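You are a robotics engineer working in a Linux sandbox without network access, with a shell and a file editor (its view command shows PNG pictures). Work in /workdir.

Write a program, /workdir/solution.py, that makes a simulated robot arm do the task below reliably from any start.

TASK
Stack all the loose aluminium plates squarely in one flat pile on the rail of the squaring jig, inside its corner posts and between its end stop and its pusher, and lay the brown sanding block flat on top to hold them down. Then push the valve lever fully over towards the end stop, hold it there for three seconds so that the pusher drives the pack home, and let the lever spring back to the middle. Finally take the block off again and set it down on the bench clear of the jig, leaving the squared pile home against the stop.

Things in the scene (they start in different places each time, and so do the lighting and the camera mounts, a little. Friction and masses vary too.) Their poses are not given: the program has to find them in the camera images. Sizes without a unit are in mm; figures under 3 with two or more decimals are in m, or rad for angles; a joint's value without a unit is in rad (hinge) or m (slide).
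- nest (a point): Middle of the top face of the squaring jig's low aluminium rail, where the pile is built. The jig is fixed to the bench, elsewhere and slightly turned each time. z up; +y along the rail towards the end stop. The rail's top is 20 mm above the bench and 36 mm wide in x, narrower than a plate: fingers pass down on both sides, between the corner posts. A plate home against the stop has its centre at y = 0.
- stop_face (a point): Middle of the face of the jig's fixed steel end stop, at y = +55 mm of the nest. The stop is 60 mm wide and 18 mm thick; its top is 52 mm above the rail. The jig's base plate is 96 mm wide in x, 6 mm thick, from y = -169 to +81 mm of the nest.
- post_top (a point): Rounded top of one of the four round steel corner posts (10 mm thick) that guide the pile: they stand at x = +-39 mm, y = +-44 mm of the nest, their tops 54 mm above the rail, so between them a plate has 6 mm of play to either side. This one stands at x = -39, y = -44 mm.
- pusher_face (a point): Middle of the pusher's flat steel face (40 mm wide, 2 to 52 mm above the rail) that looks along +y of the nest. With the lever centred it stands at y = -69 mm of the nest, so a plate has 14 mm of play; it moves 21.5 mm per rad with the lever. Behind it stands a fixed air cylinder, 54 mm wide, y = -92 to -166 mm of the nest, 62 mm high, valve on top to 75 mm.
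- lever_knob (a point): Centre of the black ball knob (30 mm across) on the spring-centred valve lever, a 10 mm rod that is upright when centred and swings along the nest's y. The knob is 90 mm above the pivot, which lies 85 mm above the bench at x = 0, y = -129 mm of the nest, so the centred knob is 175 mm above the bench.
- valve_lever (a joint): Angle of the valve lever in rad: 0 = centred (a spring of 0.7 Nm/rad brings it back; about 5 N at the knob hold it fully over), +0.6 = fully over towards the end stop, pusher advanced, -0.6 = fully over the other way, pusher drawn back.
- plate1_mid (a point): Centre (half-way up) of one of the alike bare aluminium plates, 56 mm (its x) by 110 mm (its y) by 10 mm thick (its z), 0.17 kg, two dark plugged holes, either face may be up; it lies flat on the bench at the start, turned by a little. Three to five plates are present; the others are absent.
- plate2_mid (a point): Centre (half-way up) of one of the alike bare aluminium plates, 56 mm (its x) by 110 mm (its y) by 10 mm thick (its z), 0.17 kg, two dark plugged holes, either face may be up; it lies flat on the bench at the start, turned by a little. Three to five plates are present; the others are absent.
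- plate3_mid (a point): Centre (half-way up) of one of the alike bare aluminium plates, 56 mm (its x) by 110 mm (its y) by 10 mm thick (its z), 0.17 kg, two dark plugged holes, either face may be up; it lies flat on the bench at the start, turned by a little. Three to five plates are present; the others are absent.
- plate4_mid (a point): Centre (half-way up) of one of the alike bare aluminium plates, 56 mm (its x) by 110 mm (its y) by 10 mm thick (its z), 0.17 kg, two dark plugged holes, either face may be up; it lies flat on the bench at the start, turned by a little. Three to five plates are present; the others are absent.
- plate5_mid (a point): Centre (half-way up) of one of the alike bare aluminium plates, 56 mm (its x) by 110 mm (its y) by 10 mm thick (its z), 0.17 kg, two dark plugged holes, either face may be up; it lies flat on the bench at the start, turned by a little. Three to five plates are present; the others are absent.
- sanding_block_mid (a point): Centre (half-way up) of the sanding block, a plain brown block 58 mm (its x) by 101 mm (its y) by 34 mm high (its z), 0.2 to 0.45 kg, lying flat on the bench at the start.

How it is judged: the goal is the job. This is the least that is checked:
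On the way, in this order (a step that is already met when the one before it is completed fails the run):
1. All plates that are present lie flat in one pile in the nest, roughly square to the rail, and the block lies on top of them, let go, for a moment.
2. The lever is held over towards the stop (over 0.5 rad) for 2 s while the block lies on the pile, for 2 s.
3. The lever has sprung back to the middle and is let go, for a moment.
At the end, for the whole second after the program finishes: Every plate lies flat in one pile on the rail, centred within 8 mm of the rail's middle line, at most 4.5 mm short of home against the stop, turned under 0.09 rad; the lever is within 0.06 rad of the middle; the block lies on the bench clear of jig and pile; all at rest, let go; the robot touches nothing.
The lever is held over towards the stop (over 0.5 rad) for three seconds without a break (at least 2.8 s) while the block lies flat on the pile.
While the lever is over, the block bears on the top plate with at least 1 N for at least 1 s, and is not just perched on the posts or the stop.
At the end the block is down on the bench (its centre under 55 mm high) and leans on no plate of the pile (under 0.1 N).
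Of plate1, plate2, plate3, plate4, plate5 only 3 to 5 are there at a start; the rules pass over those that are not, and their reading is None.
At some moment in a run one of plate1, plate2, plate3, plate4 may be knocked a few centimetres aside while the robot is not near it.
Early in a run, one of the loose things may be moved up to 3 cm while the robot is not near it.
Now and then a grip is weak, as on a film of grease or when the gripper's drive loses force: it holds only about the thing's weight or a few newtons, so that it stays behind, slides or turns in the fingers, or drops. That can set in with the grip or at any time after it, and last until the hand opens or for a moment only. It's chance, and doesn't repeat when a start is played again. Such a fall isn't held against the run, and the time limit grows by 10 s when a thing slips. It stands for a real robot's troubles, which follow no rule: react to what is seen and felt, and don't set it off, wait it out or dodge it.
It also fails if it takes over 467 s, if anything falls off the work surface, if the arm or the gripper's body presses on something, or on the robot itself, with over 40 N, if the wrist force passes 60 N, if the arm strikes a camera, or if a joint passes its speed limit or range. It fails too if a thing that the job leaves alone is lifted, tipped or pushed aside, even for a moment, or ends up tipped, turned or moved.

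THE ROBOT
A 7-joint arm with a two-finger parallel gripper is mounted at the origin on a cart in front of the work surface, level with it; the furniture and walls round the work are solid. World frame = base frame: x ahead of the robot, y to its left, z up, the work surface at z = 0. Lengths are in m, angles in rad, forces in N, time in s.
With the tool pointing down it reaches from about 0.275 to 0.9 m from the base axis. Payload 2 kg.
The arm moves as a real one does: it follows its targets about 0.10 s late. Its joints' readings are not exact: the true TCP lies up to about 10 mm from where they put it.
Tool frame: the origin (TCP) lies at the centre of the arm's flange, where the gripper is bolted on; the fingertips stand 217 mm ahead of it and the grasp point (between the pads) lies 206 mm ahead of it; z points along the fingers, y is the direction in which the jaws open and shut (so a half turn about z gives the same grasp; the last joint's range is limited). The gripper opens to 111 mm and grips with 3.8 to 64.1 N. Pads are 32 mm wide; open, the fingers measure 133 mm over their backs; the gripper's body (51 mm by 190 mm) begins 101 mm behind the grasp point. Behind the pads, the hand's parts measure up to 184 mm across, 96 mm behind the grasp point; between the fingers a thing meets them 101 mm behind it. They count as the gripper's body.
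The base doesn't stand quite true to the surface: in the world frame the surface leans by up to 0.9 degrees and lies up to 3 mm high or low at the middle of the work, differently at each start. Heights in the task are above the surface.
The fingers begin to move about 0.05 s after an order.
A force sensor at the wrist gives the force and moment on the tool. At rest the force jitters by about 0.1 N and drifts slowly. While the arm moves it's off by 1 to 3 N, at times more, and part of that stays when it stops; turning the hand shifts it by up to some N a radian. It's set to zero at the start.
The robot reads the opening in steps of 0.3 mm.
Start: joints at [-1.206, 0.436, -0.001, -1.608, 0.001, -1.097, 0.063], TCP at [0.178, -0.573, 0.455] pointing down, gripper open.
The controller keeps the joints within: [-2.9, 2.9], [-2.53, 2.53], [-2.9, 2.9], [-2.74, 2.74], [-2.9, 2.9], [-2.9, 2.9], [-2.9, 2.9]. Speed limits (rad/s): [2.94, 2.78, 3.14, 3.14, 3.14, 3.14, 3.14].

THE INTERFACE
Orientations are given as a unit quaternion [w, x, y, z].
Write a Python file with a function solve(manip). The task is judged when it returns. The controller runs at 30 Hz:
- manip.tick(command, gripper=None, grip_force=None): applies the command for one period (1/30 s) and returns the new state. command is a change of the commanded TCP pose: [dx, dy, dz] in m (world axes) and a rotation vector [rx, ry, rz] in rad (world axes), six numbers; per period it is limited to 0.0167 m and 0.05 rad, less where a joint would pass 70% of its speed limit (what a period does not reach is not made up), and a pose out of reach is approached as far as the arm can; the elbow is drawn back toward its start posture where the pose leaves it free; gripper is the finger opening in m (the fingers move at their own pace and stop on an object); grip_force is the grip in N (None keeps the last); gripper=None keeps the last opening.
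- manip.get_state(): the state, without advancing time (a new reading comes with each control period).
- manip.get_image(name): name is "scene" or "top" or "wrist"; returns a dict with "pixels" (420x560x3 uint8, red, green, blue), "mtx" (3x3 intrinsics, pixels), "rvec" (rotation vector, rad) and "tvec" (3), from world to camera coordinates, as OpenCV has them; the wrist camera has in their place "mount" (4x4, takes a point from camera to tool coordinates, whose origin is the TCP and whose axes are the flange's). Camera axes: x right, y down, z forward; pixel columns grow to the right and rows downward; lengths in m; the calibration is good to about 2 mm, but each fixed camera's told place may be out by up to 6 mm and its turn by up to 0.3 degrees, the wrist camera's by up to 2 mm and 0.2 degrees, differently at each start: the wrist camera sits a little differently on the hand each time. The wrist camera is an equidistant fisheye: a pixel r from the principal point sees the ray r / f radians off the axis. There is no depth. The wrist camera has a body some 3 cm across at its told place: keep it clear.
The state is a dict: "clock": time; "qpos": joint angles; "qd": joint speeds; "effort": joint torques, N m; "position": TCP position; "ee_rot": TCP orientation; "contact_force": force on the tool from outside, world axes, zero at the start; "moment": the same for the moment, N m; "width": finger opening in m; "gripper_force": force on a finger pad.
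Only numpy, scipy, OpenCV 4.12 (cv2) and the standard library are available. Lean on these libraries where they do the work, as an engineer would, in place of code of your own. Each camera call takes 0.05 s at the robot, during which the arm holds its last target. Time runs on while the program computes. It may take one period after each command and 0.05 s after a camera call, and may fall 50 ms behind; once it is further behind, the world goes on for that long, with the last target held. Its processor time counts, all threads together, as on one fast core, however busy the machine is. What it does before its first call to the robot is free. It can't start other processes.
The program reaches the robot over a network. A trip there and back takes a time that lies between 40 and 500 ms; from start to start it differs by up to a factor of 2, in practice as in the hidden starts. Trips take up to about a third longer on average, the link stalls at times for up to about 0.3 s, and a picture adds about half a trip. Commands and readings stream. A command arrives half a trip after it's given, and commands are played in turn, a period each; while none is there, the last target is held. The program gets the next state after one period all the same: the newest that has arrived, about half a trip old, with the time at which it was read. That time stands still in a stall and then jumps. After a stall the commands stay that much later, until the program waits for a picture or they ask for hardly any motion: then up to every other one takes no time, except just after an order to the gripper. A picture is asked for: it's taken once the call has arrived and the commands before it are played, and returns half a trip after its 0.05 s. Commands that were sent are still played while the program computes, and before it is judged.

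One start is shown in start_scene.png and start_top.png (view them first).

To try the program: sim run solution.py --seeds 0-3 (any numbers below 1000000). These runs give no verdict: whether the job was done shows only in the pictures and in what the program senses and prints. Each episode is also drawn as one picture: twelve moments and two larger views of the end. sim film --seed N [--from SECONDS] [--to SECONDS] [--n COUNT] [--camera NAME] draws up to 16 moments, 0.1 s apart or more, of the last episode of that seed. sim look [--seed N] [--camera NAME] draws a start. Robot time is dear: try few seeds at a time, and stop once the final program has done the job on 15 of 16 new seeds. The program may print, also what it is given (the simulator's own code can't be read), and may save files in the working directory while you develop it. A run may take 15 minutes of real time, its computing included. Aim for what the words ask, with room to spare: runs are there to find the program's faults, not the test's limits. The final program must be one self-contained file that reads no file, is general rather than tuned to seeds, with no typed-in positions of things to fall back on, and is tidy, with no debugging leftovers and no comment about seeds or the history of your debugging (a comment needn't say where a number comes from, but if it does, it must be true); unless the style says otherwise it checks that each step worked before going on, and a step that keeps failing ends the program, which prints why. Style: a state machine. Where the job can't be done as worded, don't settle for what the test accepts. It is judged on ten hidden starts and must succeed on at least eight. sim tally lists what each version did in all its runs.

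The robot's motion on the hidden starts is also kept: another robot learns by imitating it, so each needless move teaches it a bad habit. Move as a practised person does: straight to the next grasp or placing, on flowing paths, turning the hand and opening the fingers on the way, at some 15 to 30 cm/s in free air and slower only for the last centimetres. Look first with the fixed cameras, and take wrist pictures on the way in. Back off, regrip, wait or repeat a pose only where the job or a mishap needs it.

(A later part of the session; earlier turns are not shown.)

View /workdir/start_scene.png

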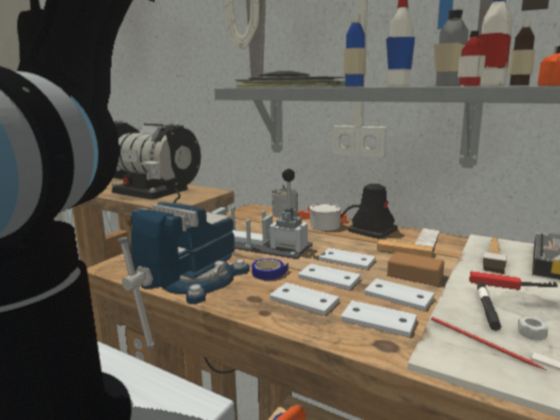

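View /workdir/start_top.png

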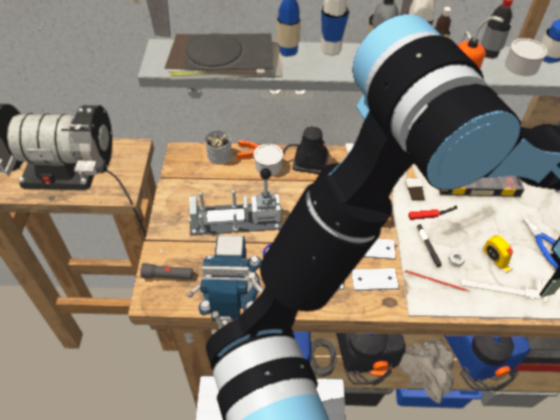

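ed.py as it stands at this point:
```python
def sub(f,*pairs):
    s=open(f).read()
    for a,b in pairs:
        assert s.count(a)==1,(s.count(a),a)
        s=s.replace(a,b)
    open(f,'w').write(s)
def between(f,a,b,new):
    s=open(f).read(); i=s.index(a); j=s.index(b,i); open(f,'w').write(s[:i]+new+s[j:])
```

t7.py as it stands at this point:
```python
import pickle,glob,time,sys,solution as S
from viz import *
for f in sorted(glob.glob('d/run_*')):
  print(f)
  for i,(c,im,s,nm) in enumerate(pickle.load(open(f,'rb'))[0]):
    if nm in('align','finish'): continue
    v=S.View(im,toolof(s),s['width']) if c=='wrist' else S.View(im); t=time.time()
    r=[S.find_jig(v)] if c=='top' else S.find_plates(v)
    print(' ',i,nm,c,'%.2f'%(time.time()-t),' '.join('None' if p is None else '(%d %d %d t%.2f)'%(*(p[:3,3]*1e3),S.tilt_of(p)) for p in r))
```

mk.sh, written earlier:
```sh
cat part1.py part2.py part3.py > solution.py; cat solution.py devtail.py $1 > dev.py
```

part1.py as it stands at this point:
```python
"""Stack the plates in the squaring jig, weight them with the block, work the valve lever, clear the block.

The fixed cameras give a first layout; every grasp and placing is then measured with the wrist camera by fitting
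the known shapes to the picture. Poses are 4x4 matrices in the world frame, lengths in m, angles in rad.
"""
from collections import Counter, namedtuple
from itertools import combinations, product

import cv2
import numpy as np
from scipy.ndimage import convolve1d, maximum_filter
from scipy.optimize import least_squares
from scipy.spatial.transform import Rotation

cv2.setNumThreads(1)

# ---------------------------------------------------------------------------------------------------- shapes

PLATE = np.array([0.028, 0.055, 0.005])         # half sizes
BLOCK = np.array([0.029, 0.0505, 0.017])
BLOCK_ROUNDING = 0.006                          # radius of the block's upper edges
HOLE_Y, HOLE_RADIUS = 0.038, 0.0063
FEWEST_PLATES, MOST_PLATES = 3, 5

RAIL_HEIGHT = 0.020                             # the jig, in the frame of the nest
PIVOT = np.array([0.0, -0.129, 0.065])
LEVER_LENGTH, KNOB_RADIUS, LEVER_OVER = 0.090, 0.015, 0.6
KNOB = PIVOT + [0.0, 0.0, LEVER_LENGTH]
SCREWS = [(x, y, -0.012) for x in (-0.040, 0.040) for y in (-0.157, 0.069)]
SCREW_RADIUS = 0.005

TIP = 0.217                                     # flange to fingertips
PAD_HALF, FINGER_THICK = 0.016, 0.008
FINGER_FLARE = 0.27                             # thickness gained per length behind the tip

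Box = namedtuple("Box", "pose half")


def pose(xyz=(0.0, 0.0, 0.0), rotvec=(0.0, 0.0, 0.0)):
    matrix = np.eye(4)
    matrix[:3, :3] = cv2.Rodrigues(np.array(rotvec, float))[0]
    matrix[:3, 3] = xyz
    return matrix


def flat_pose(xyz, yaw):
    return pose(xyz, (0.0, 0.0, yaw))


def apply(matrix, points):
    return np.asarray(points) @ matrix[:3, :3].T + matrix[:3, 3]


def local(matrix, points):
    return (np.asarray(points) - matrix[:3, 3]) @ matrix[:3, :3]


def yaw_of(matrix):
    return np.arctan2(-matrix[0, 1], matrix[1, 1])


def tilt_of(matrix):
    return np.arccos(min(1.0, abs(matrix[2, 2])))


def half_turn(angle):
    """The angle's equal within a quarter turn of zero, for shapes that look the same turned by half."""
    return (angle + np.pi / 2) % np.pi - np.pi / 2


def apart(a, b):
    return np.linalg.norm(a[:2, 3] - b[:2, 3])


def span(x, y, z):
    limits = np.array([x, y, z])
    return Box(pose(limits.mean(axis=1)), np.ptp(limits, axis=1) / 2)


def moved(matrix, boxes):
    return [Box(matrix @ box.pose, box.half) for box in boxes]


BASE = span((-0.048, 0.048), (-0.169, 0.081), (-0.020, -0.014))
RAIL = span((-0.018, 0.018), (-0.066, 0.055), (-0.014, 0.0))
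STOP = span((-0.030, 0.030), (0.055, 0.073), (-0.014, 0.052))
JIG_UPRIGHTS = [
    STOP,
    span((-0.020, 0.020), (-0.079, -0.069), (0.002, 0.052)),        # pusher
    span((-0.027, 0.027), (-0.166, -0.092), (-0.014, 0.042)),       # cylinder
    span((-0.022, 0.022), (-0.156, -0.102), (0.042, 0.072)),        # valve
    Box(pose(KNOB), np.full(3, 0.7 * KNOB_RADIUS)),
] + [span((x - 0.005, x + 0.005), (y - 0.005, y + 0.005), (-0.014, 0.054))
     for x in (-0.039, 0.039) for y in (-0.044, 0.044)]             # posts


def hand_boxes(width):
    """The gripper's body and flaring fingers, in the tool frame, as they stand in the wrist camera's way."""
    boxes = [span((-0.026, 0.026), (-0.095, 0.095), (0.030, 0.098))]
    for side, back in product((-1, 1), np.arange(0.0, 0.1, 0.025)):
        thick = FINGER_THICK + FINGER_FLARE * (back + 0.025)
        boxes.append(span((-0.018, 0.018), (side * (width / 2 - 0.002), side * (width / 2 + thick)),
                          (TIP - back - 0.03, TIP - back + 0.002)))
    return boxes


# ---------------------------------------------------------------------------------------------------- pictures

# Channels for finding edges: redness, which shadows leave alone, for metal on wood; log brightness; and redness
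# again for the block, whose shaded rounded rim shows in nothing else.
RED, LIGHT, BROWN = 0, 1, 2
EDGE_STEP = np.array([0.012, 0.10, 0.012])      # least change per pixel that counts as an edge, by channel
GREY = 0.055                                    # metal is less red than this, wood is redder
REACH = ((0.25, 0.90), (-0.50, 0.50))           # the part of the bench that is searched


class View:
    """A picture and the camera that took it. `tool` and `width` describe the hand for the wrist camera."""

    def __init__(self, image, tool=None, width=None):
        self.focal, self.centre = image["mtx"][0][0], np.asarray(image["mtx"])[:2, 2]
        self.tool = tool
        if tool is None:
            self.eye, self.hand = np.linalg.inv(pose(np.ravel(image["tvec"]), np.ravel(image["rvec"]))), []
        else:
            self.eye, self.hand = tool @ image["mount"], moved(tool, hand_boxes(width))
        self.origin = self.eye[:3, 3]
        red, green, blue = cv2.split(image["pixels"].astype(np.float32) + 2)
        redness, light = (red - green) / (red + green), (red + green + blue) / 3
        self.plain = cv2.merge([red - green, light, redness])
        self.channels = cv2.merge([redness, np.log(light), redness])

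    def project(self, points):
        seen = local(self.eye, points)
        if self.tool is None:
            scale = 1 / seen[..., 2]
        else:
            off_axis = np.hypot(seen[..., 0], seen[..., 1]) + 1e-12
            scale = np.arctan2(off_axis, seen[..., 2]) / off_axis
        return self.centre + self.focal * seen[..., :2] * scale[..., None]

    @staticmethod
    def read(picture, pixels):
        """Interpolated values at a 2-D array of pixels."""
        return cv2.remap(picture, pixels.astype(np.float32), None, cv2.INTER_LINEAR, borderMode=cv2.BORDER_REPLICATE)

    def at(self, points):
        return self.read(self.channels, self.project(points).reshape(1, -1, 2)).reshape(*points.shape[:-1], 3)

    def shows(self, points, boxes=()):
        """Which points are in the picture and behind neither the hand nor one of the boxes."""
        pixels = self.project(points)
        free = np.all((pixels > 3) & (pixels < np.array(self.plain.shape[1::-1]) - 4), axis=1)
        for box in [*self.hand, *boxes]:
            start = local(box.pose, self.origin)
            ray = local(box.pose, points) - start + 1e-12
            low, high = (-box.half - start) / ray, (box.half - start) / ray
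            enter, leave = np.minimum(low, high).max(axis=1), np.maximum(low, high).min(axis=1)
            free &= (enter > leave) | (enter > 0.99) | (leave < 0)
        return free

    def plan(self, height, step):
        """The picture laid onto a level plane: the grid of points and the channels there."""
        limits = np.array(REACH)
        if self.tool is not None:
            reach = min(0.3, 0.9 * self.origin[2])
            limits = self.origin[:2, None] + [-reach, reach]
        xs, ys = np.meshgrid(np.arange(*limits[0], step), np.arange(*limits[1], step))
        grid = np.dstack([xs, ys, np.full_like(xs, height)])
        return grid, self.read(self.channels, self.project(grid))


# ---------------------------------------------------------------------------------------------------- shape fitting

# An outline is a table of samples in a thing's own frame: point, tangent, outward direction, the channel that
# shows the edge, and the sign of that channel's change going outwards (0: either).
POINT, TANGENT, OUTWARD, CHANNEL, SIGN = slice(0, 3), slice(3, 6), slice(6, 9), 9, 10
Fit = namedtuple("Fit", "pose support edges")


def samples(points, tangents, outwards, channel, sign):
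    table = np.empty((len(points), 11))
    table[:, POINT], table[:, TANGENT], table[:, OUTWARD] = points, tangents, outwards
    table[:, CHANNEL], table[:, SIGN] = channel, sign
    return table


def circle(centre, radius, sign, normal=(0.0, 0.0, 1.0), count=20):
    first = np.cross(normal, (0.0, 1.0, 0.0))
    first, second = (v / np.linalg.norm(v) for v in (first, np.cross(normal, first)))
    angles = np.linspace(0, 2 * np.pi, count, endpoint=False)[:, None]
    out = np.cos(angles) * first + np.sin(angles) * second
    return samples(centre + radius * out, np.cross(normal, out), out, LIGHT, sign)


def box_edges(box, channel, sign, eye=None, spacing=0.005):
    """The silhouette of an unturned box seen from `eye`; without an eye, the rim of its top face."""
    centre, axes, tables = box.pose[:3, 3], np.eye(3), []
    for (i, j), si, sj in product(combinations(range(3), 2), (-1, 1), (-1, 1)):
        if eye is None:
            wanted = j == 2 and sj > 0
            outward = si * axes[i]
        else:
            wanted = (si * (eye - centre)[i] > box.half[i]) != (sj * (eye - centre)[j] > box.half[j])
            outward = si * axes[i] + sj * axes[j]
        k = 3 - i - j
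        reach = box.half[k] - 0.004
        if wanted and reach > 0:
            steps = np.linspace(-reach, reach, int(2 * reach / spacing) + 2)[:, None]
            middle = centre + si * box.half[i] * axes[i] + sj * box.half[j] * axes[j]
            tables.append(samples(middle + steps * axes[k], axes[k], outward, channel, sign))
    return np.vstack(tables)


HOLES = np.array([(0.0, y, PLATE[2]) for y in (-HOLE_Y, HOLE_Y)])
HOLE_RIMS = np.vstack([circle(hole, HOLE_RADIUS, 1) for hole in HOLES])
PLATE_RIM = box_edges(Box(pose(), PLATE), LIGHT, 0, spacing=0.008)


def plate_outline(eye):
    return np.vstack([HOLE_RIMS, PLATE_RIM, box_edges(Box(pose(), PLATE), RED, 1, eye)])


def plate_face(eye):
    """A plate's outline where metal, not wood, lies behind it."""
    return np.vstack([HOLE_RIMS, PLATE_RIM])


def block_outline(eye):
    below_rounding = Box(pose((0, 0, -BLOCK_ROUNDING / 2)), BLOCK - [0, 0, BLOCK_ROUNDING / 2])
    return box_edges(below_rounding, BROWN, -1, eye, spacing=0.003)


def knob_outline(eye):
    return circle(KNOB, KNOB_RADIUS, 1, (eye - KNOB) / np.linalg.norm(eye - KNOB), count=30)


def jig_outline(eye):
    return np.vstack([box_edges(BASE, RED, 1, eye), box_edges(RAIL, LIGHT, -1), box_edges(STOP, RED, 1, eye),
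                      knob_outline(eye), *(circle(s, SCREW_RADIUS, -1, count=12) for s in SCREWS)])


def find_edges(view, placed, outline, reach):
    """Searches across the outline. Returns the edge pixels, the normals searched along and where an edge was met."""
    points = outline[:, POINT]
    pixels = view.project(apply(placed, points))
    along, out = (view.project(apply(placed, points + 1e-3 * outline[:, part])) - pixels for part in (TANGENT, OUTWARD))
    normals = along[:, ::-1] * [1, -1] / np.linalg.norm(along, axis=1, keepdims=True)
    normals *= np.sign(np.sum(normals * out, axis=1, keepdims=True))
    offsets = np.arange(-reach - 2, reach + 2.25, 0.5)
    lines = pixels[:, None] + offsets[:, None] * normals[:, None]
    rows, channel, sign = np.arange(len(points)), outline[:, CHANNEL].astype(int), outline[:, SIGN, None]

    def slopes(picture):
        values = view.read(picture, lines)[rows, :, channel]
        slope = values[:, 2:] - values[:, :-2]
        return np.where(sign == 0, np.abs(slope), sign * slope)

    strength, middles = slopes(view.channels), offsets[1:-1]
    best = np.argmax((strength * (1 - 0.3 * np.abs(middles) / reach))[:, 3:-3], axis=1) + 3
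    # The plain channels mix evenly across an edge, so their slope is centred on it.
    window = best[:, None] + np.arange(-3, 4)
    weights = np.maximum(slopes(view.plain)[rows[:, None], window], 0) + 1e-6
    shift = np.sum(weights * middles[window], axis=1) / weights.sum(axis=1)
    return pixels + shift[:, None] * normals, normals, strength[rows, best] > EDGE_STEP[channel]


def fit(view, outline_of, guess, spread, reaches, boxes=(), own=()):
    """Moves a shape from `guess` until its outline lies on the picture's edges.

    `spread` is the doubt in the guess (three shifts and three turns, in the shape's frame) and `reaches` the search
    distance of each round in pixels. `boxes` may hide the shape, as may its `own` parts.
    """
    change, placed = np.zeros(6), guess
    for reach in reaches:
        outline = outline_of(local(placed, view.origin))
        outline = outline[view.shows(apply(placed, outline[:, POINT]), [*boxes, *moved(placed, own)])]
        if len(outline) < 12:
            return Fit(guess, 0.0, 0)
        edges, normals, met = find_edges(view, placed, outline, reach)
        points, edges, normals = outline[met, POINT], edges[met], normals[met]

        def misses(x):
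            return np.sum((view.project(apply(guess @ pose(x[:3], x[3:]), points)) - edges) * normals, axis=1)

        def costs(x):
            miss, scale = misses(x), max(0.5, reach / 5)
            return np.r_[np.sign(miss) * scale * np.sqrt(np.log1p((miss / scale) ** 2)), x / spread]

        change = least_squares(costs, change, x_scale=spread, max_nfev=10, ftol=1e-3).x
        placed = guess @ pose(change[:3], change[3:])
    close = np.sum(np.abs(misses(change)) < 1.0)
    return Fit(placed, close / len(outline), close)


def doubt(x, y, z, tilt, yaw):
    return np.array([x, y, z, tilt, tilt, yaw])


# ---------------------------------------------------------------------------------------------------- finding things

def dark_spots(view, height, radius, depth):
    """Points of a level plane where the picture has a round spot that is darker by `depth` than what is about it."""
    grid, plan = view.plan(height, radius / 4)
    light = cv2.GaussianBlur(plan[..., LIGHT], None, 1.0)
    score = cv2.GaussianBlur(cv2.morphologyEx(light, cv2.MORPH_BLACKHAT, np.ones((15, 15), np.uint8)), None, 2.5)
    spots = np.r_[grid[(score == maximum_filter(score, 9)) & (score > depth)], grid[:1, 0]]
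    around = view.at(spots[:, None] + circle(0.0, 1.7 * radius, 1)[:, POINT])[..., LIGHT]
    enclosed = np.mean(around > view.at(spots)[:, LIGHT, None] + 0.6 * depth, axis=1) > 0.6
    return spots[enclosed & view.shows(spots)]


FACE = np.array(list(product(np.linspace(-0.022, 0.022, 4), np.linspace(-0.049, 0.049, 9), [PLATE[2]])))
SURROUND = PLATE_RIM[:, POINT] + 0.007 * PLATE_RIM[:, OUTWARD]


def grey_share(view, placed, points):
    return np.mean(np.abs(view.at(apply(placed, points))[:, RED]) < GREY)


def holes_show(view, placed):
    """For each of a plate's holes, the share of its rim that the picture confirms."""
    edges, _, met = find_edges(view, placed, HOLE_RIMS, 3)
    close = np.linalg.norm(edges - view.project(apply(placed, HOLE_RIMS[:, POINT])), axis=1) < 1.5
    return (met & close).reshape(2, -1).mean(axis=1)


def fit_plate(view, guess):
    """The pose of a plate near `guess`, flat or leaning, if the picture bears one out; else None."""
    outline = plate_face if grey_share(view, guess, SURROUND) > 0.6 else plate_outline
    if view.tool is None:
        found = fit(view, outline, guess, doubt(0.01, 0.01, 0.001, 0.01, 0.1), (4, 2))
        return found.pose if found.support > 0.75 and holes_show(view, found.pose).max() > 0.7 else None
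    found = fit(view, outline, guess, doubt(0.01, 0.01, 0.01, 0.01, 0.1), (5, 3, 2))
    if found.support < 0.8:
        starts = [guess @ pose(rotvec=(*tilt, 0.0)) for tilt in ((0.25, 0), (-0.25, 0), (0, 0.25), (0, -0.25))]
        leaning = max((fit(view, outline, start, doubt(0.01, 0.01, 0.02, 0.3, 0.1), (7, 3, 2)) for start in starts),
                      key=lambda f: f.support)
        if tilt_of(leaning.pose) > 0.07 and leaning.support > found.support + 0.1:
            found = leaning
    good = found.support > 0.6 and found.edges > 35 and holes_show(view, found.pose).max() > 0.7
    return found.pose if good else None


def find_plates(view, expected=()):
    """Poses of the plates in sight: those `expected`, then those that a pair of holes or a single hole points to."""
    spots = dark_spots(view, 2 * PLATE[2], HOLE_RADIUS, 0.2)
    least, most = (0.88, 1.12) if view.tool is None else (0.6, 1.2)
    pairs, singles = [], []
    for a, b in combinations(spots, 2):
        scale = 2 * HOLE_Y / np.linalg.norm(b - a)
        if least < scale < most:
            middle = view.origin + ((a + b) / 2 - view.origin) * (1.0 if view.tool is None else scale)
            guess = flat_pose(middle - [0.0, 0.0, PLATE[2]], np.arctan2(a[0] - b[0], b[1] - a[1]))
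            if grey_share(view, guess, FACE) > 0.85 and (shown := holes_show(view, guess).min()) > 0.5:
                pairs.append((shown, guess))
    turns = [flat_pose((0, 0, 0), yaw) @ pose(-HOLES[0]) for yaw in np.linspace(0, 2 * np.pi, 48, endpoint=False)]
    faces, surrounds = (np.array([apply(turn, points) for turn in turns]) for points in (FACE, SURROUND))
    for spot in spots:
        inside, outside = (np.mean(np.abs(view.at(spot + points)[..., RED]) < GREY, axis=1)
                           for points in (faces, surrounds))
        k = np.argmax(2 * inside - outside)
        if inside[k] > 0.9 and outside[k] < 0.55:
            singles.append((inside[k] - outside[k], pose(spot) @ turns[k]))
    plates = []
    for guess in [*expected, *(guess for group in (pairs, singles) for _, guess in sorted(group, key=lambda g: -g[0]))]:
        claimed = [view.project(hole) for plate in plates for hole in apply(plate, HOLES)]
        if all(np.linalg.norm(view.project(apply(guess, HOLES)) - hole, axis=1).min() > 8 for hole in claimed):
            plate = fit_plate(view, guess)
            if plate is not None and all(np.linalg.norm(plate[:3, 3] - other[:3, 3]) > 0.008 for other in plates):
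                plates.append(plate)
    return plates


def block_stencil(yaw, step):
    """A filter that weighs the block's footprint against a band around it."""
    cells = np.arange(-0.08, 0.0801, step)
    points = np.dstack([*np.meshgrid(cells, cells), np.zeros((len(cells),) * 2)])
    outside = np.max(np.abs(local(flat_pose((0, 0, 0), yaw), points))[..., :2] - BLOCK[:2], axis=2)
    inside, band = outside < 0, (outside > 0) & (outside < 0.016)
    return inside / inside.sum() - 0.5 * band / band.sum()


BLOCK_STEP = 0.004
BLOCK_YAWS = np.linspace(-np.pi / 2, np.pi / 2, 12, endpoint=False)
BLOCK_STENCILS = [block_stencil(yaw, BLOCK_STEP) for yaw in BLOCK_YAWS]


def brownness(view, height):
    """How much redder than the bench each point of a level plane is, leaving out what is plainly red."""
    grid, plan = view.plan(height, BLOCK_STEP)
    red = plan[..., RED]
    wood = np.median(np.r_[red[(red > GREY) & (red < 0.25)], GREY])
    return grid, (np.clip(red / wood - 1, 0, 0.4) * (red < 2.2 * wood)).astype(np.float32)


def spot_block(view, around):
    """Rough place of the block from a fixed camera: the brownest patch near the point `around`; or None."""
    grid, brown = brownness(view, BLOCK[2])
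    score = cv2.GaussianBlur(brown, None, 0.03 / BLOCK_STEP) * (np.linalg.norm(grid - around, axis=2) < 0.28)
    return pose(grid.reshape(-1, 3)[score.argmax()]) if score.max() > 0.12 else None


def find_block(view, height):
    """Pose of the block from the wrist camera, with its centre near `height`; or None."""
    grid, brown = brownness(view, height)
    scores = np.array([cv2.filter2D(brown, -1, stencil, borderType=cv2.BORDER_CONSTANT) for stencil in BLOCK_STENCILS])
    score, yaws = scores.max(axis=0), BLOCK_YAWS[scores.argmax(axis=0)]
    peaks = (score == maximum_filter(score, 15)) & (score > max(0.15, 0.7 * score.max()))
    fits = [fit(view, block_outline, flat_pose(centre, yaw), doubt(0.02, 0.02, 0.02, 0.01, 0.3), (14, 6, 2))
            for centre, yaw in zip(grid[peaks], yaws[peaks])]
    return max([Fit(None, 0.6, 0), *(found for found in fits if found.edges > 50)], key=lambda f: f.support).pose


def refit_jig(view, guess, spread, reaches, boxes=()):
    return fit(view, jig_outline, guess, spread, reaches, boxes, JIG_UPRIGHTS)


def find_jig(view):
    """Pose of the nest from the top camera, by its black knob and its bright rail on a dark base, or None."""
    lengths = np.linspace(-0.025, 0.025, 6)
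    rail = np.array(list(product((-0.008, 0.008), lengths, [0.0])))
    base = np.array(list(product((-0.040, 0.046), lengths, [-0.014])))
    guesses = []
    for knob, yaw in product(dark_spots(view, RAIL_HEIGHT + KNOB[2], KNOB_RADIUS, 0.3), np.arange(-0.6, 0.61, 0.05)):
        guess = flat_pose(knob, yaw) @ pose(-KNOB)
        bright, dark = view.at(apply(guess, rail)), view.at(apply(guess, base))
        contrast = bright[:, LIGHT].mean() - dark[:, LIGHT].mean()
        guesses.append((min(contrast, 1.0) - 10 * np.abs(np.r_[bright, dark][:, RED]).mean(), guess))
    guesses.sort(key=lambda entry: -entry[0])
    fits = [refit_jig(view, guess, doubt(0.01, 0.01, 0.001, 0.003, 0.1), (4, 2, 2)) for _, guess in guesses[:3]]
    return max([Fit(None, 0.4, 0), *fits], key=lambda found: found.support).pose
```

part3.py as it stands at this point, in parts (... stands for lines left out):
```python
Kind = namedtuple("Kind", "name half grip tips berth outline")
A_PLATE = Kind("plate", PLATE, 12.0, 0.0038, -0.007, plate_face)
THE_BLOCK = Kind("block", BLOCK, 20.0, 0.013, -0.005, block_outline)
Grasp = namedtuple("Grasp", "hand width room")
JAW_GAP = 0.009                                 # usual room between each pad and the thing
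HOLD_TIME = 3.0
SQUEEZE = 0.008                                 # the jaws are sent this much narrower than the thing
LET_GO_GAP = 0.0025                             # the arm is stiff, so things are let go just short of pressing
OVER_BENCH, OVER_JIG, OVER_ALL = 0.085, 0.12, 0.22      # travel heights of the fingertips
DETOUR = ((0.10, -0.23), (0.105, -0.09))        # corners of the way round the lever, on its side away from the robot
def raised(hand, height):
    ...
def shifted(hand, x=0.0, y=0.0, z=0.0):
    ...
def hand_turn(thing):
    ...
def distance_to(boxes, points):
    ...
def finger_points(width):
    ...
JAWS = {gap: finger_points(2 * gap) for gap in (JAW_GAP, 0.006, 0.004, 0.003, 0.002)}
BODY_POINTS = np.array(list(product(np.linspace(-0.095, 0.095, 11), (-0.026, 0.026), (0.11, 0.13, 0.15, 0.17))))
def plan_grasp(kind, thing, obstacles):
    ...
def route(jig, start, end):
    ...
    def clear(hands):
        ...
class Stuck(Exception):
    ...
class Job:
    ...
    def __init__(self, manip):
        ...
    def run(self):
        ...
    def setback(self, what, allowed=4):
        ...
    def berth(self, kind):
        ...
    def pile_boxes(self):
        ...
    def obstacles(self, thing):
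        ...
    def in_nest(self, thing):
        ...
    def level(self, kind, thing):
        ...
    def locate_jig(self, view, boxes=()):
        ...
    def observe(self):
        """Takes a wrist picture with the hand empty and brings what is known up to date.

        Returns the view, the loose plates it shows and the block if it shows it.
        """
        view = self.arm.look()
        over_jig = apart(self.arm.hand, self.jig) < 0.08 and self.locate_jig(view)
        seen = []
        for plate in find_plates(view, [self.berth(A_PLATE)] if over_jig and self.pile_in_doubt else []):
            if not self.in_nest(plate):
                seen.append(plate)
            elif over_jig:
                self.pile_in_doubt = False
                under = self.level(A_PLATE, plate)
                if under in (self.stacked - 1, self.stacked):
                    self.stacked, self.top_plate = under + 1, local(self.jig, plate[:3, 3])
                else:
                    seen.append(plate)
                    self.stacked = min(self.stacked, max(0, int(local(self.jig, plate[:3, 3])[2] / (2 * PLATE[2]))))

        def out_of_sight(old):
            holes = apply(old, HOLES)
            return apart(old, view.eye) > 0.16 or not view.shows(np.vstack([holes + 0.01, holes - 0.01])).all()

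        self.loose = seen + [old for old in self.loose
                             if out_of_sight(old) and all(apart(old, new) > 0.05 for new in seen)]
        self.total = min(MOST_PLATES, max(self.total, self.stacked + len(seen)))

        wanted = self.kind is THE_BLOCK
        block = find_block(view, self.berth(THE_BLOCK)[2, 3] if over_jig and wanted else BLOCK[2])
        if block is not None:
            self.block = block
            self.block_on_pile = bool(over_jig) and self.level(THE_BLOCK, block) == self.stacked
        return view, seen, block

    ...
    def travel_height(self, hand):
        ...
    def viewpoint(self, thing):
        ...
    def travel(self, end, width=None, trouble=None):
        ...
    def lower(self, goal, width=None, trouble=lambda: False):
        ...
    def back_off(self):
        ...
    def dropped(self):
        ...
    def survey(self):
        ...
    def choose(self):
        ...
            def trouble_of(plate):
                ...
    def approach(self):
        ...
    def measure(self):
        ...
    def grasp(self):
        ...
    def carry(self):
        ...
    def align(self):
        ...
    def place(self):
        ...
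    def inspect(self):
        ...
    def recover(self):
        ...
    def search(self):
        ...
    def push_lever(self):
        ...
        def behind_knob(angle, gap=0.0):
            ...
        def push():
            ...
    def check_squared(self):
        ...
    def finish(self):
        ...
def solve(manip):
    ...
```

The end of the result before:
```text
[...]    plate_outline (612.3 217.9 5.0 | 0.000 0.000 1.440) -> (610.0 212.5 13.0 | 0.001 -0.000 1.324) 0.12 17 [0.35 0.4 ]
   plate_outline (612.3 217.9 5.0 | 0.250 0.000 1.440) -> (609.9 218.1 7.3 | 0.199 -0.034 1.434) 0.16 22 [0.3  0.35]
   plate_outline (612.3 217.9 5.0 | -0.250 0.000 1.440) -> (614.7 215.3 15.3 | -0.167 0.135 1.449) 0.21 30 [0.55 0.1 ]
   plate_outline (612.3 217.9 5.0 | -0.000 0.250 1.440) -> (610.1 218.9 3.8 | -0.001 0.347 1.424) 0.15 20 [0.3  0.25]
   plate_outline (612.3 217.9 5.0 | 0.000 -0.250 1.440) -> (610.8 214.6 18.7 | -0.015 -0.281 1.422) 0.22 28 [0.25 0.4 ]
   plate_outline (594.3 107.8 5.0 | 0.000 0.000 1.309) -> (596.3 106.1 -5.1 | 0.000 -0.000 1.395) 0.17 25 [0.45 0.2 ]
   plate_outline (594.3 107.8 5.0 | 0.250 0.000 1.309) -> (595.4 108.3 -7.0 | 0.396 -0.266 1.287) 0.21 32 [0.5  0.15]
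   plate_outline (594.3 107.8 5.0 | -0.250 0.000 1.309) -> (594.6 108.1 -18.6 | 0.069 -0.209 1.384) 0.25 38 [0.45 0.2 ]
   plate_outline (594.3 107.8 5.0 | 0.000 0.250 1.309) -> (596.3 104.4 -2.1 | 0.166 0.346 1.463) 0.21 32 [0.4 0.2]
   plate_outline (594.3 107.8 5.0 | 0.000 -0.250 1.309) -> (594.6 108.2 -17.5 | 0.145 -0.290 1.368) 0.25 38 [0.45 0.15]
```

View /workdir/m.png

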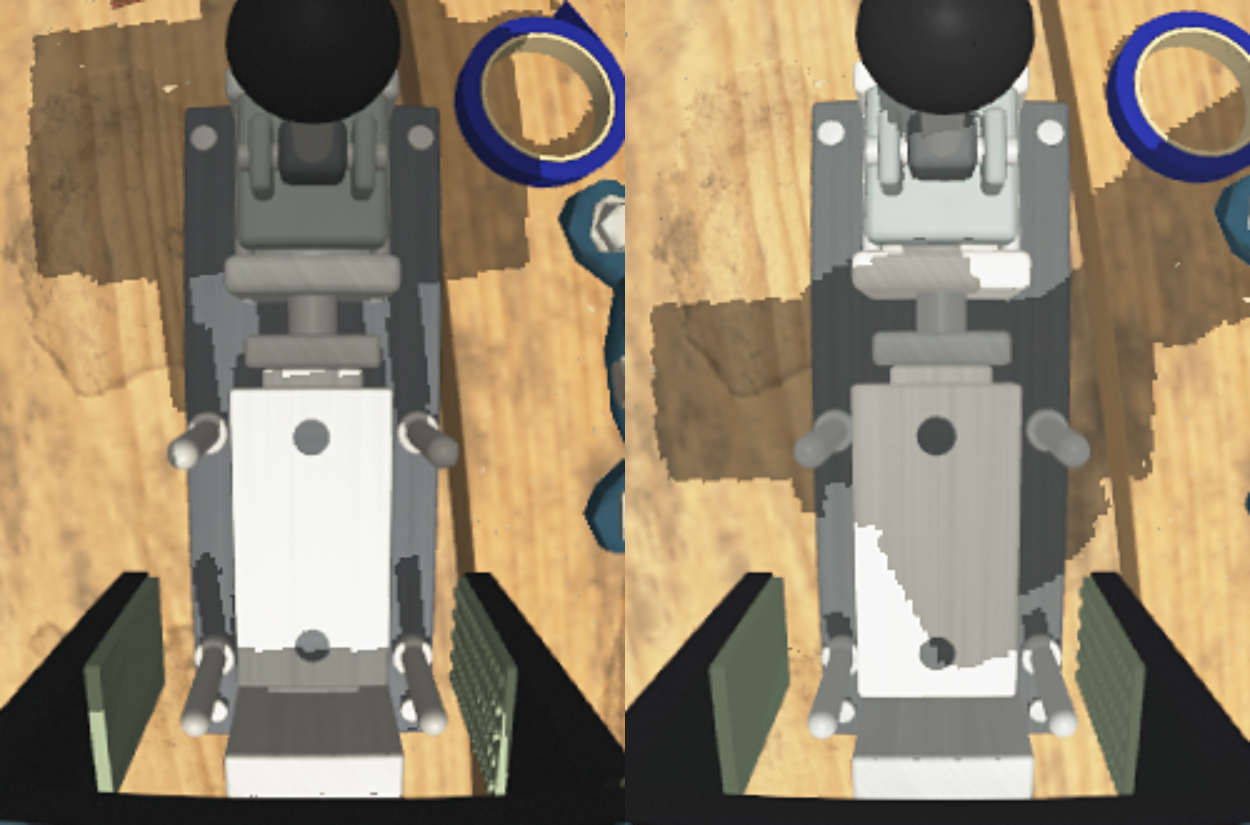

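```bash
cd /workdir; python3 - <<'E'
from ed import *
between('part1.py','def dark_spots','FACE = ','''def dark_spots(view, height, radius):
    """Points of a level plane where the picture has a round dark spot: it brightens outwards in most directions."""
    grid, plan = view.plan(height, radius / 4)
    light, score = plan[..., LIGHT], 0.0
    ways = circle(0.0, 1.0, 1, count=16)[:, :2]
    for way in ways:
        inner, outer = (cv2.warpAffine(light, np.c_[np.eye(2), -cells * way], light.shape[::-1],
                                       borderMode=cv2.BORDER_REPLICATE) for cells in (2.4, 6.4))
        score += np.clip(outer - inner, -0.1, 0.22) / (0.22 * len(ways))
    score = cv2.GaussianBlur(score, None, 0.8)
    spots = grid[(score == maximum_filter(score, 9)) & (score > 0.6)]
    return spots[view.shows(spots)]


''')
sub('part1.py',("    spots = dark_spots(view, 2 * PLATE[2], HOLE_RADIUS, 0.2)\n","""    collar = circle(0.0, 1.8 * HOLE_RADIUS, 1)[:, POINT]
    spots = [spot for spot in dark_spots(view, 2 * PLATE[2], HOLE_RADIUS) if grey_share(view, pose(spot), collar) > 0.9]
"""),
("""    if found.support < 0.8:
""","""    if found.support < 0.8 and holes_show(view, found.pose).max() > 0.6:
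"""))
between('part1.py','    guesses = []\n    for knob','    return max([Fit(None, 0.4','''    bench = np.array(list(product((0.075,), lengths, [-RAIL_HEIGHT])))

    def likeness(guess):
        contrast = view.at(apply(guess, rail))[:, LIGHT].mean() - view.at(apply(guess, base))[:, LIGHT].mean()
        return min(contrast, 0.8) + grey_share(view, guess, np.r_[rail, base]) - grey_share(view, guess, bench)

    guesses = [max((flat_pose(knob, yaw) @ pose(-KNOB) for yaw in np.arange(-0.6, 0.61, 0.05)), key=likeness)
               for knob in dark_spots(view, RAIL_HEIGHT + KNOB[2], KNOB_RADIUS)]
    fits = [refit_jig(view, guess, doubt(0.01, 0.01, 0.001, 0.003, 0.1), (4, 2, 2))
            for guess in sorted(guesses, key=likeness)[-3:]]
''')
E
sh mk.sh;OMP_NUM_THREADS=1 python3 t7.py
```

```text
d/run_5820_1995.pkl
  0 survey scene 0.15 (405 -256 4 t0.01) (504 -252 4 t0.01) (407 -124 4 t0.01) (607 -118 4 t0.01)
  1 survey top 0.25 (582 199 19 t0.00)
  2 measure wrist 0.19 (408 -262 8 t0.00) (510 -259 8 t0.01)
  4 inspect wrist 0.09 (598 184 25 t0.00)
  5 measure wrist 0.07 (510 -255 6 t0.01) (412 -126 6 t0.01) (619 -119 6 t0.00)
  7 inspect wrist 0.06 (598 184 34 t0.00)
  8 measure wrist 0.05 (512 -256 9 t0.01) (414 -126 8 t0.00)
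  10 inspect wrist 0.04 (598 184 45 t0.00)
  11 measure wrist 0.03 (510 -257 8 t0.00)
  13 inspect wrist 0.06 (598 184 54 t0.00)
  14 measure wrist 0.02 
  16 inspect wrist 0.09 
  17 measure wrist 0.04 
  19 inspect wrist 0.02 
d/run_5877_1645.pkl
  0 survey scene 0.08 (590 -254 4 t0.00) (394 -251 4 t0.01) (492 -252 4 t0.01) (393 -116 4 t0.00)
  1 survey top 0.19 (587 164 20 t0.00)
  2 measure wrist 0.19 (609 -264 5 t0.00) (508 -261 4 t0.00) (408 -258 3 t0.00)
  4 inspect wrist 0.05 (585 155 27 t0.00)
  5 measure wrist 0.14 (611 -260 7 t0.00) (409 -119 5 t0.00) (511 -257 4 t0.00)
  7 inspect wrist 0.09 (586 157 37 t0.00)
  8 measure wrist 0.04 (609 -260 5 t0.00) (508 -257 1 t0.00)
  9 measure wrist 0.04 (606 -261 6 t0.00) (508 -258 2 t0.00)
  11 inspect wrist 0.03 (589 156 47 t0.00)
  12 measure wrist 0.04 (590 156 49 t0.00)
d/run_6008_1599.pkl
  0 survey scene 0.07 (511 -263 5 t0.01) (410 -252 5 t0.01) (613 -121 5 t0.01)
  1 survey top 0.17 (600 159 19 t0.00)
  2 measure wrist 0.12 (513 -270 9 t0.00) (411 -257 8 t0.00)
  4 inspect wrist 0.14 (599 153 31 t0.00)
  5 measure wrist 0.04 (613 -124 9 t0.00) (512 -265 5 t0.00)
  7 inspect wrist 0.04 (599 152 41 t0.00)
  8 measure wrist 0.05 (513 -266 9 t0.00)
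  10 inspect wrist 0.03 (598 153 51 t0.00)
  11 measure wrist 0.03 
  12 measure wrist 0.03 
  14 inspect wrist 0.06 
  15 measure wrist 0.05 
  17 inspect wrist 0.02 
d/run_6009_1599.pkl
  0 survey scene 0.07 (511 -263 5 t0.01) (410 -252 5 t0.01) (613 -121 5 t0.01)
  1 survey top 0.19 (600 159 19 t0.00)
  2 approach wrist 0.05 (513 -269 9 t0.00) (411 -257 8 t0.00)
  3 approach wrist 0.07 (383 -250 9 t0.00) (514 -268 10 t0.00)
  5 inspect wrist 0.06 (600 154 31 t0.00)
  6 approach wrist 0.06 (613 -123 9 t0.00) (512 -265 5 t0.00)
d/run_None.pkl
  0 survey scene 0.12 (392 -255 4 t0.01) (499 -252 4 t0.00) (596 -248 4 t0.00) (496 -117 4 t0.00)
  1 survey top 0.23 (572 157 19 t0.00)
```

```bash
cd /workdir; python3 - <<'E'
from ed import *
sub('part3.py',("if under in (self.stacked - 1, self.stacked):","if under in range(MOST_PLATES):"))
E
sh mk.sh; sim run dev.py --seeds 2-7 | grep -v " align F[0-9] \|drawn"
```

```text
seed 2: ran (83.66 s, 1.52 s of it while the program computed)
  peaks (forces smoothed over 0.04 s; joint_speed as a share of its limit): {'wrist_N': 14.3, 'joint_speed': 0.24}
  printed:
    0.0 survey F0 (590.4 -254.5 4.5|0.00 0.00 0.068) (394.5 -251.6 4.5|-0.00 0.01 -0.134) (492.6 -252.2 4.7|0.00 0.01 -0.163) (393.9 -116.2 4.8|0.00 0.00 0.026) jig(587.7 164.5 20.0|0.00 0.00 -0.124) block(598.0 -112.0 17.0|0.00 0.00 0.000) tag 5877_1644
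    3.5 measure F2 plate(409.0 -258.9 3.4|0.00 -0.00 -0.129) room 9.0 loose 4
    11.7 inspect F2 n=1 top [ 0.5 -6.2  6. ] jig(586.0 162.3 21.8|0.02 -0.01 -0.135)
    16.1 measure F2 plate(409.0 -119.2 4.8|0.00 -0.00 0.030) room 9.0 loose 3
    23.7 inspect F3 n=2 top [ 1.3 -5.4 15.3] jig(585.7 162.0 21.2|0.02 -0.01 -0.134)
    28.3 measure F3 plate(609.7 -260.8 5.1|-0.00 -0.00 0.078) room 9.0 loose 2
    36.2 inspect F3 n=3 top [ 0.6 -5.3 25.6] jig(586.0 162.1 21.5|0.02 -0.01 -0.135)
    40.9 measure F2 plate(509.6 -258.4 4.5|0.00 0.00 -0.153) room 9.0 loose 1
    49.0 inspect F2 n=4 top [ 0.4 -5.2 36.2] jig(586.6 162.3 22.9|0.02 -0.01 -0.135)
    52.9 measure F2 block(610.6 -117.2 17.2|-0.00 -0.00 0.047) room 9.0 loose 0
    59.8 inspect F6 n=4 top [ 0.4 -5.2 36.2] jig(586.1 162.3 21.5|0.02 -0.01 -0.135) block(1.8 -4.2 57.5|-0.02 0.01 0.004)
    61.5 push_lever F15 
    knob (np.float64(1.0), np.int64(20)) [-4.28818673e-05  3.74765903e-04  1.54997089e-03] short -0.00012454314461896737
    77.2 inspect F5 n=4 top [ 0.4  0.1 36.2] jig(587.6 162.0 23.6|0.02 -0.02 -0.135) block(59.6 -274.0 -2.4|-0.02 0.02 0.180)
    Done: 4 plates are squared against the stop and the block is back on the bench.
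    END 78.8 ['(0.2 0.2 35.7|-0.02 0.01 -0.001)']
seed 3: ran (84.11 s, 1.88 s of it while the program computed)
  peaks (forces smoothed over 0.04 s; joint_speed as a share of its limit): {'wrist_N': 14.33, 'joint_speed': 0.24}
  printed:
    0.0 survey F0 (392.6 -256.0 4.1|-0.01 0.00 -0.081) (499.2 -252.9 4.0|-0.00 0.00 0.144) (596.0 -248.1 4.5|-0.00 -0.00 -0.059) (496.8 -117.0 4.6|-0.00 0.00 -0.123) jig(572.2 157.8 19.6|0.00 -0.00 0.036) block(618.0 -112.0 17.0|0.00 0.00 0.000) tag 5722_1577
    3.6 measure F1 plate(405.0 -263.8 2.9|-0.00 -0.00 -0.080) room 9.0 loose 4
    12.1 inspect F3 n=1 top [ 1.2 -7.2  6.9] jig(580.0 158.1 20.4|0.01 -0.03 0.014)
    16.3 measure F3 plate(511.2 -120.6 6.3|0.00 -0.00 -0.119) room 9.0 loose 3
    23.9 inspect F3 n=2 top [ 1.3 -6.9 16.5] jig(580.0 157.9 20.2|0.01 -0.03 0.014)
    28.5 measure F2 plate(606.9 -256.6 6.9|0.00 -0.00 -0.069) room 9.0 loose 2
    36.3 inspect F3 n=3 top [ 1.6 -7.2 26.9] jig(580.0 157.9 20.1|0.01 -0.03 0.014)
    40.9 measure F2 plate(509.9 -260.8 5.0|-0.00 -0.00 0.136) room 9.0 loose 1
    48.7 inspect F3 n=4 top [ 1.5 -6.7 36.7] jig(580.0 157.9 20.1|0.01 -0.03 0.014)
    52.7 measure F2 block(616.7 -123.3 19.5|-0.00 -0.00 0.075) room 9.0 loose 0
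    59.8 inspect F18 n=4 top [ 1.5 -6.7 36.7] jig(580.1 158.1 20.0|0.01 -0.03 0.014) block(2.1 -4.4 58.0|-0.01 0.03 0.000)
    61.5 push_lever F15 
    knob (np.float64(1.0), np.int64(20)) [-2.84939088e-05  3.39020187e-04  1.38163388e-03] short 0.0009310102030128395
    77.6 inspect F5 n=4 top [ 1.5 -0.9 36.7] jig(582.0 158.2 22.8|0.01 -0.03 0.013) block(30.8 -282.6 -2.3|-0.01 0.03 0.063)
    Done: 4 plates are squared against the stop and the block is back on the bench.
    END 79.1 ['(1.6 -0.9 36.7|-0.01 0.03 0.000)']
seed 4: ran (73.13 s, 1.57 s of it while the program computed)
  peaks (forces smoothed over 0.04 s; joint_speed as a share of its limit): {'wrist_N': 12.85, 'joint_speed': 0.25}
  printed:
    0.0 survey F0 (609.0 -114.1 4.8|-0.00 0.00 -0.113) (413.4 -111.8 5.2|0.00 0.00 -0.032) (515.2 -107.7 5.0|0.00 0.00 -0.096) jig(596.2 171.3 19.5|0.00 0.00 -0.111) block(638.0 -240.0 17.0|0.00 0.00 0.000) tag 5962_1713
    4.1 measure F4 plate(415.3 -122.9 8.9|-0.00 0.00 -0.052) room 9.0 loose 3
    12.2 inspect F3 n=1 top [ 1.  -7.   6.1] jig(610.8 170.2 21.3|0.01 -0.00 -0.134)
    16.5 measure F4 plate(613.2 -124.5 8.2|-0.00 -0.00 -0.124) room 9.0 loose 2
    23.9 inspect F3 n=2 top [ 0.8 -6.8 16.1] jig(610.2 169.8 20.0|0.01 -0.00 -0.134)
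    28.0 measure F3 plate(509.6 -101.4 9.3|-0.00 -0.00 -0.112) room 9.0 loose 1
    35.4 inspect F2 n=3 top [ 1.2 -6.9 26.2] jig(610.1 170.0 20.0|0.01 -0.00 -0.134)
    39.9 measure F2 block(614.1 -257.3 19.9|-0.00 -0.00 0.136) room 9.0 loose 0
    47.6 inspect F5 n=3 top [ 1.2 -6.9 26.2] jig(610.6 169.9 20.3|0.01 -0.00 -0.134) block(1.5 -5.4 48.2|-0.01 0.00 0.006)
    49.4 push_lever F12 
    knob (np.float64(1.0), np.int64(18)) [-6.59801117e-05  4.12210857e-04  1.55353355e-03] short 0.0013435962810163377
    66.0 inspect F5 n=3 top [ 1.2 -1.3 26.2] jig(612.0 170.2 22.5|0.01 -0.01 -0.134) block(58.8 -423.6 -1.6|-0.01 0.01 0.271)
    Done: 3 plates are squared against the stop and the block is back on the bench.
    END 67.6 ['(1.3 -1.2 26.2|-0.01 0.01 0.001)']
seed 5: ran (75.38 s, 1.52 s of it while the program computed)
  peaks (forces smoothed over 0.04 s; joint_speed as a share of its limit): {'wrist_N': 13.5, 'joint_speed': 0.19}
  printed:
    0.0 survey F0 (501.4 -249.0 4.0|-0.00 0.00 0.096) (502.2 -118.4 4.7|0.00 0.00 -0.097) (603.4 -114.4 4.8|0.00 0.00 -0.155) jig(596.8 184.3 19.5|0.00 0.00 -0.061) block(610.0 -256.0 17.0|0.00 0.00 0.000) tag 5967_1843
    4.0 measure F1 plate(509.2 -259.0 2.5|0.00 -0.00 0.094) room 9.0 loose 3
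    12.5 inspect F3 n=1 top [ 0.6 -6.9  5.6] jig(604.6 182.1 20.8|0.02 -0.01 -0.077)
    16.7 measure F2 plate(614.8 -120.6 4.6|0.00 0.00 -0.151) room 9.0 loose 2
    24.5 inspect F4 n=2 top [ 0.9 -6.5 16.4] jig(604.6 181.9 20.7|0.02 -0.01 -0.077)
    28.7 measure F3 plate(511.7 -124.1 4.7|0.00 -0.00 -0.096) room 9.0 loose 1
    36.4 inspect F4 n=3 top [ 0.7 -5.7 26.6] jig(606.2 182.4 23.7|0.02 -0.01 -0.077)
    41.3 measure F2 block(612.0 -266.2 13.5|-0.00 -0.00 0.115) room 9.0 loose 0
    49.2 inspect F7 n=3 top [ 0.7 -5.7 26.6] jig(604.5 182.6 20.7|0.02 -0.01 -0.076) block(1.3 -4.3 47.7|-0.02 0.01 -0.002)
    51.0 push_lever F14 
    knob (np.float64(1.0), np.int64(16)) [-0.00011021  0.00031905  0.00106992] short -0.0004025214964514627
    68.0 inspect F5 n=3 top [ 0.7  0.4 26.6] jig(606.8 182.3 23.2|0.02 -0.02 -0.077) block(39.3 -446.6 -0.6|-0.02 0.02 0.195)
    Done: 3 plates are squared against the stop and the block is back on the bench.
    END 69.7 ['(0.8 -0.0 26.4|-0.02 0.01 -0.002)']
seed 6: ran (92.21 s, 1.96 s of it while the program computed)
  peaks (forces smoothed over 0.04 s; joint_speed as a share of its limit): {'wrist_N': 15.42, 'joint_speed': 0.23}
  printed:
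    0.0 survey F0 (617.7 -255.1 5.3|0.00 0.00 0.001) (420.8 -248.2 5.6|0.01 -0.00 -0.047) (511.9 -244.3 5.7|0.00 0.00 0.108) (418.2 -114.9 5.5|0.01 -0.00 -0.011) (513.3 -114.2 5.4|0.01 -0.00 0.097) jig(592.8 167.2 19.9|0.00 0.00 -0.022) block(634.0 -108.0 17.0|0.00 0.00 0.000) tag 5928_1672
    3.5 measure F3 plate(413.7 -261.1 11.3|-0.00 0.00 -0.068) room 9.0 loose 5
    11.3 inspect F3 n=1 top [ 0.4 -7.1  6. ] jig(595.7 163.1 24.0|0.01 -0.00 -0.047)
    15.3 measure F1 plate(508.2 -127.1 11.6|-0.00 -0.00 0.081) room 9.0 loose 4
    22.8 inspect F2 n=2 top [ 1.1 -6.5 16.8] jig(595.8 162.9 24.2|0.01 -0.00 -0.047)
    27.0 measure F1 plate(414.3 -126.6 12.3|-0.00 -0.00 -0.030) room 9.0 loose 3
    34.1 inspect F3 n=3 top [ 0.9 -6.7 26.1] jig(595.7 162.9 23.6|0.01 -0.00 -0.047)
    38.6 measure F2 plate(505.5 -255.7 11.5|-0.00 0.00 0.103) room 9.0 loose 2
    46.2 inspect F3 n=4 top [ 0.4 -6.5 36.4] jig(595.5 162.9 23.5|0.01 -0.00 -0.047)
    50.7 measure F2 plate(612.2 -267.1 10.2|-0.00 0.00 -0.010) room 9.0 loose 1
    58.3 inspect F3 n=5 top [ 0.3 -6.8 46.1] jig(595.4 162.8 23.2|0.01 -0.00 -0.047)
    62.1 measure F2 block(615.5 -123.1 21.3|-0.00 -0.00 0.107) room 9.0 loose 0
    68.8 inspect F7 n=5 top [ 0.3 -6.8 46.1] jig(595.6 163.3 23.6|0.01 -0.00 -0.047) block(1.3 -4.6 67.8|-0.02 0.00 -0.000)
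    70.3 push_lever F16 
    knob (np.float64(1.0), np.int64(24)) [-0.00011958  0.00037094  0.001777  ] short 0.0008801427822610827
    85.9 inspect F3 n=5 top [ 0.3 -0.9 46.1] jig(597.5 163.4 26.4|0.01 -0.01 -0.048) block(31.2 -285.7 -2.9|-0.01 0.01 0.155)
    Done: 5 plates are squared against the stop and the block is back on the bench.
    END 87.3 ['(0.3 -0.8 46.3|-0.01 0.01 -0.001)']
seed 7: ran (109.94 s, 2.03 s of it while the program computed)
  peaks (forces smoothed over 0.04 s; joint_speed as a share of its limit): {'wrist_N': 14.92, 'joint_speed': 0.23}
  printed:
    0.0 survey F0 (493.7 -257.5 4.5|-0.00 0.00 -0.098) (394.0 -252.3 4.2|-0.00 0.00 -0.010) (594.8 -120.3 4.8|0.00 0.00 -0.172) jig(599.4 193.9 19.8|0.00 0.00 -0.084) block(626.0 -252.0 17.0|0.00 0.00 0.000) tag 5994_1939
    3.4 measure F3 plate(407.5 -258.4 5.3|0.00 -0.00 0.005) room 9.0 loose 3
    11.4 inspect F3 n=1 top [ 0.9 -6.9  6.4] jig(599.5 188.1 25.4|0.03 -0.02 -0.092)
    15.9 measure F3 plate(609.5 -123.2 9.5|0.00 -0.00 -0.154) room 9.0 loose 2
    23.2 inspect F3 n=2 top [ 1.  -6.4 16.6] jig(599.5 188.0 25.2|0.03 -0.02 -0.091)
    27.9 measure F4 plate(508.5 -262.2 6.5|0.00 -0.00 -0.078) room 9.0 loose 1
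    35.7 inspect F3 n=3 top [ 0.7 -6.3 26.7] jig(599.3 187.9 24.7|0.02 -0.02 -0.091)
    40.3 measure F3 block(609.0 -265.4 18.0|-0.00 -0.00 0.125) room 9.0 loose 0
    47.9 inspect F5 n=3 top [ 0.7 -6.3 26.7] jig(599.2 188.2 25.3|0.03 -0.02 -0.092) block(1.6 -4.2 47.0|-0.03 0.01 0.005)
    49.5 push_lever F15 
    59.2 s: the block does not sit on the pile
    60.0 measure F1 block(602.2 192.8 74.5|0.00 -0.00 -0.089) room 9.0 loose 0
    67.4 inspect F4 n=3 top [ 0.7 -6.3 26.7] jig(600.3 188.4 26.8|0.03 -0.02 -0.092) block(49.4 -451.3 1.0|-0.02 0.02 0.216)
    69.5 measure F1 block(609.0 -267.1 17.2|-0.00 -0.00 0.120) room 9.0 loose 0
    77.0 inspect F4 n=3 top [ 0.7 -6.3 26.7] jig(599.4 188.2 25.0|0.02 -0.02 -0.091) block(1.6 -3.8 47.0|-0.02 0.02 0.007)
    78.6 push_lever F16 
    knob (np.float64(1.0), np.int64(16)) [-5.16660537e-05  2.94650289e-04  1.01340711e-03] short 0.005971571338327983
    88.4 s: the pack was not driven home
    88.4 push_lever F16 
    knob (np.float64(1.0), np.int64(18)) [-1.13991265e-05  3.87971518e-04  1.32790170e-03] short 0.0059259056237682545
    98.4 s: the pack was not driven home
    98.4 push_lever F15 
    knob (np.float64(1.0), np.int64(17)) [4.08755833e-05 3.47045099e-04 1.15941941e-03] short 0.005857478992340709
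    108.3 s: the pack was not driven home
    STUCK the pack was not driven home, 3 times
6 run
```

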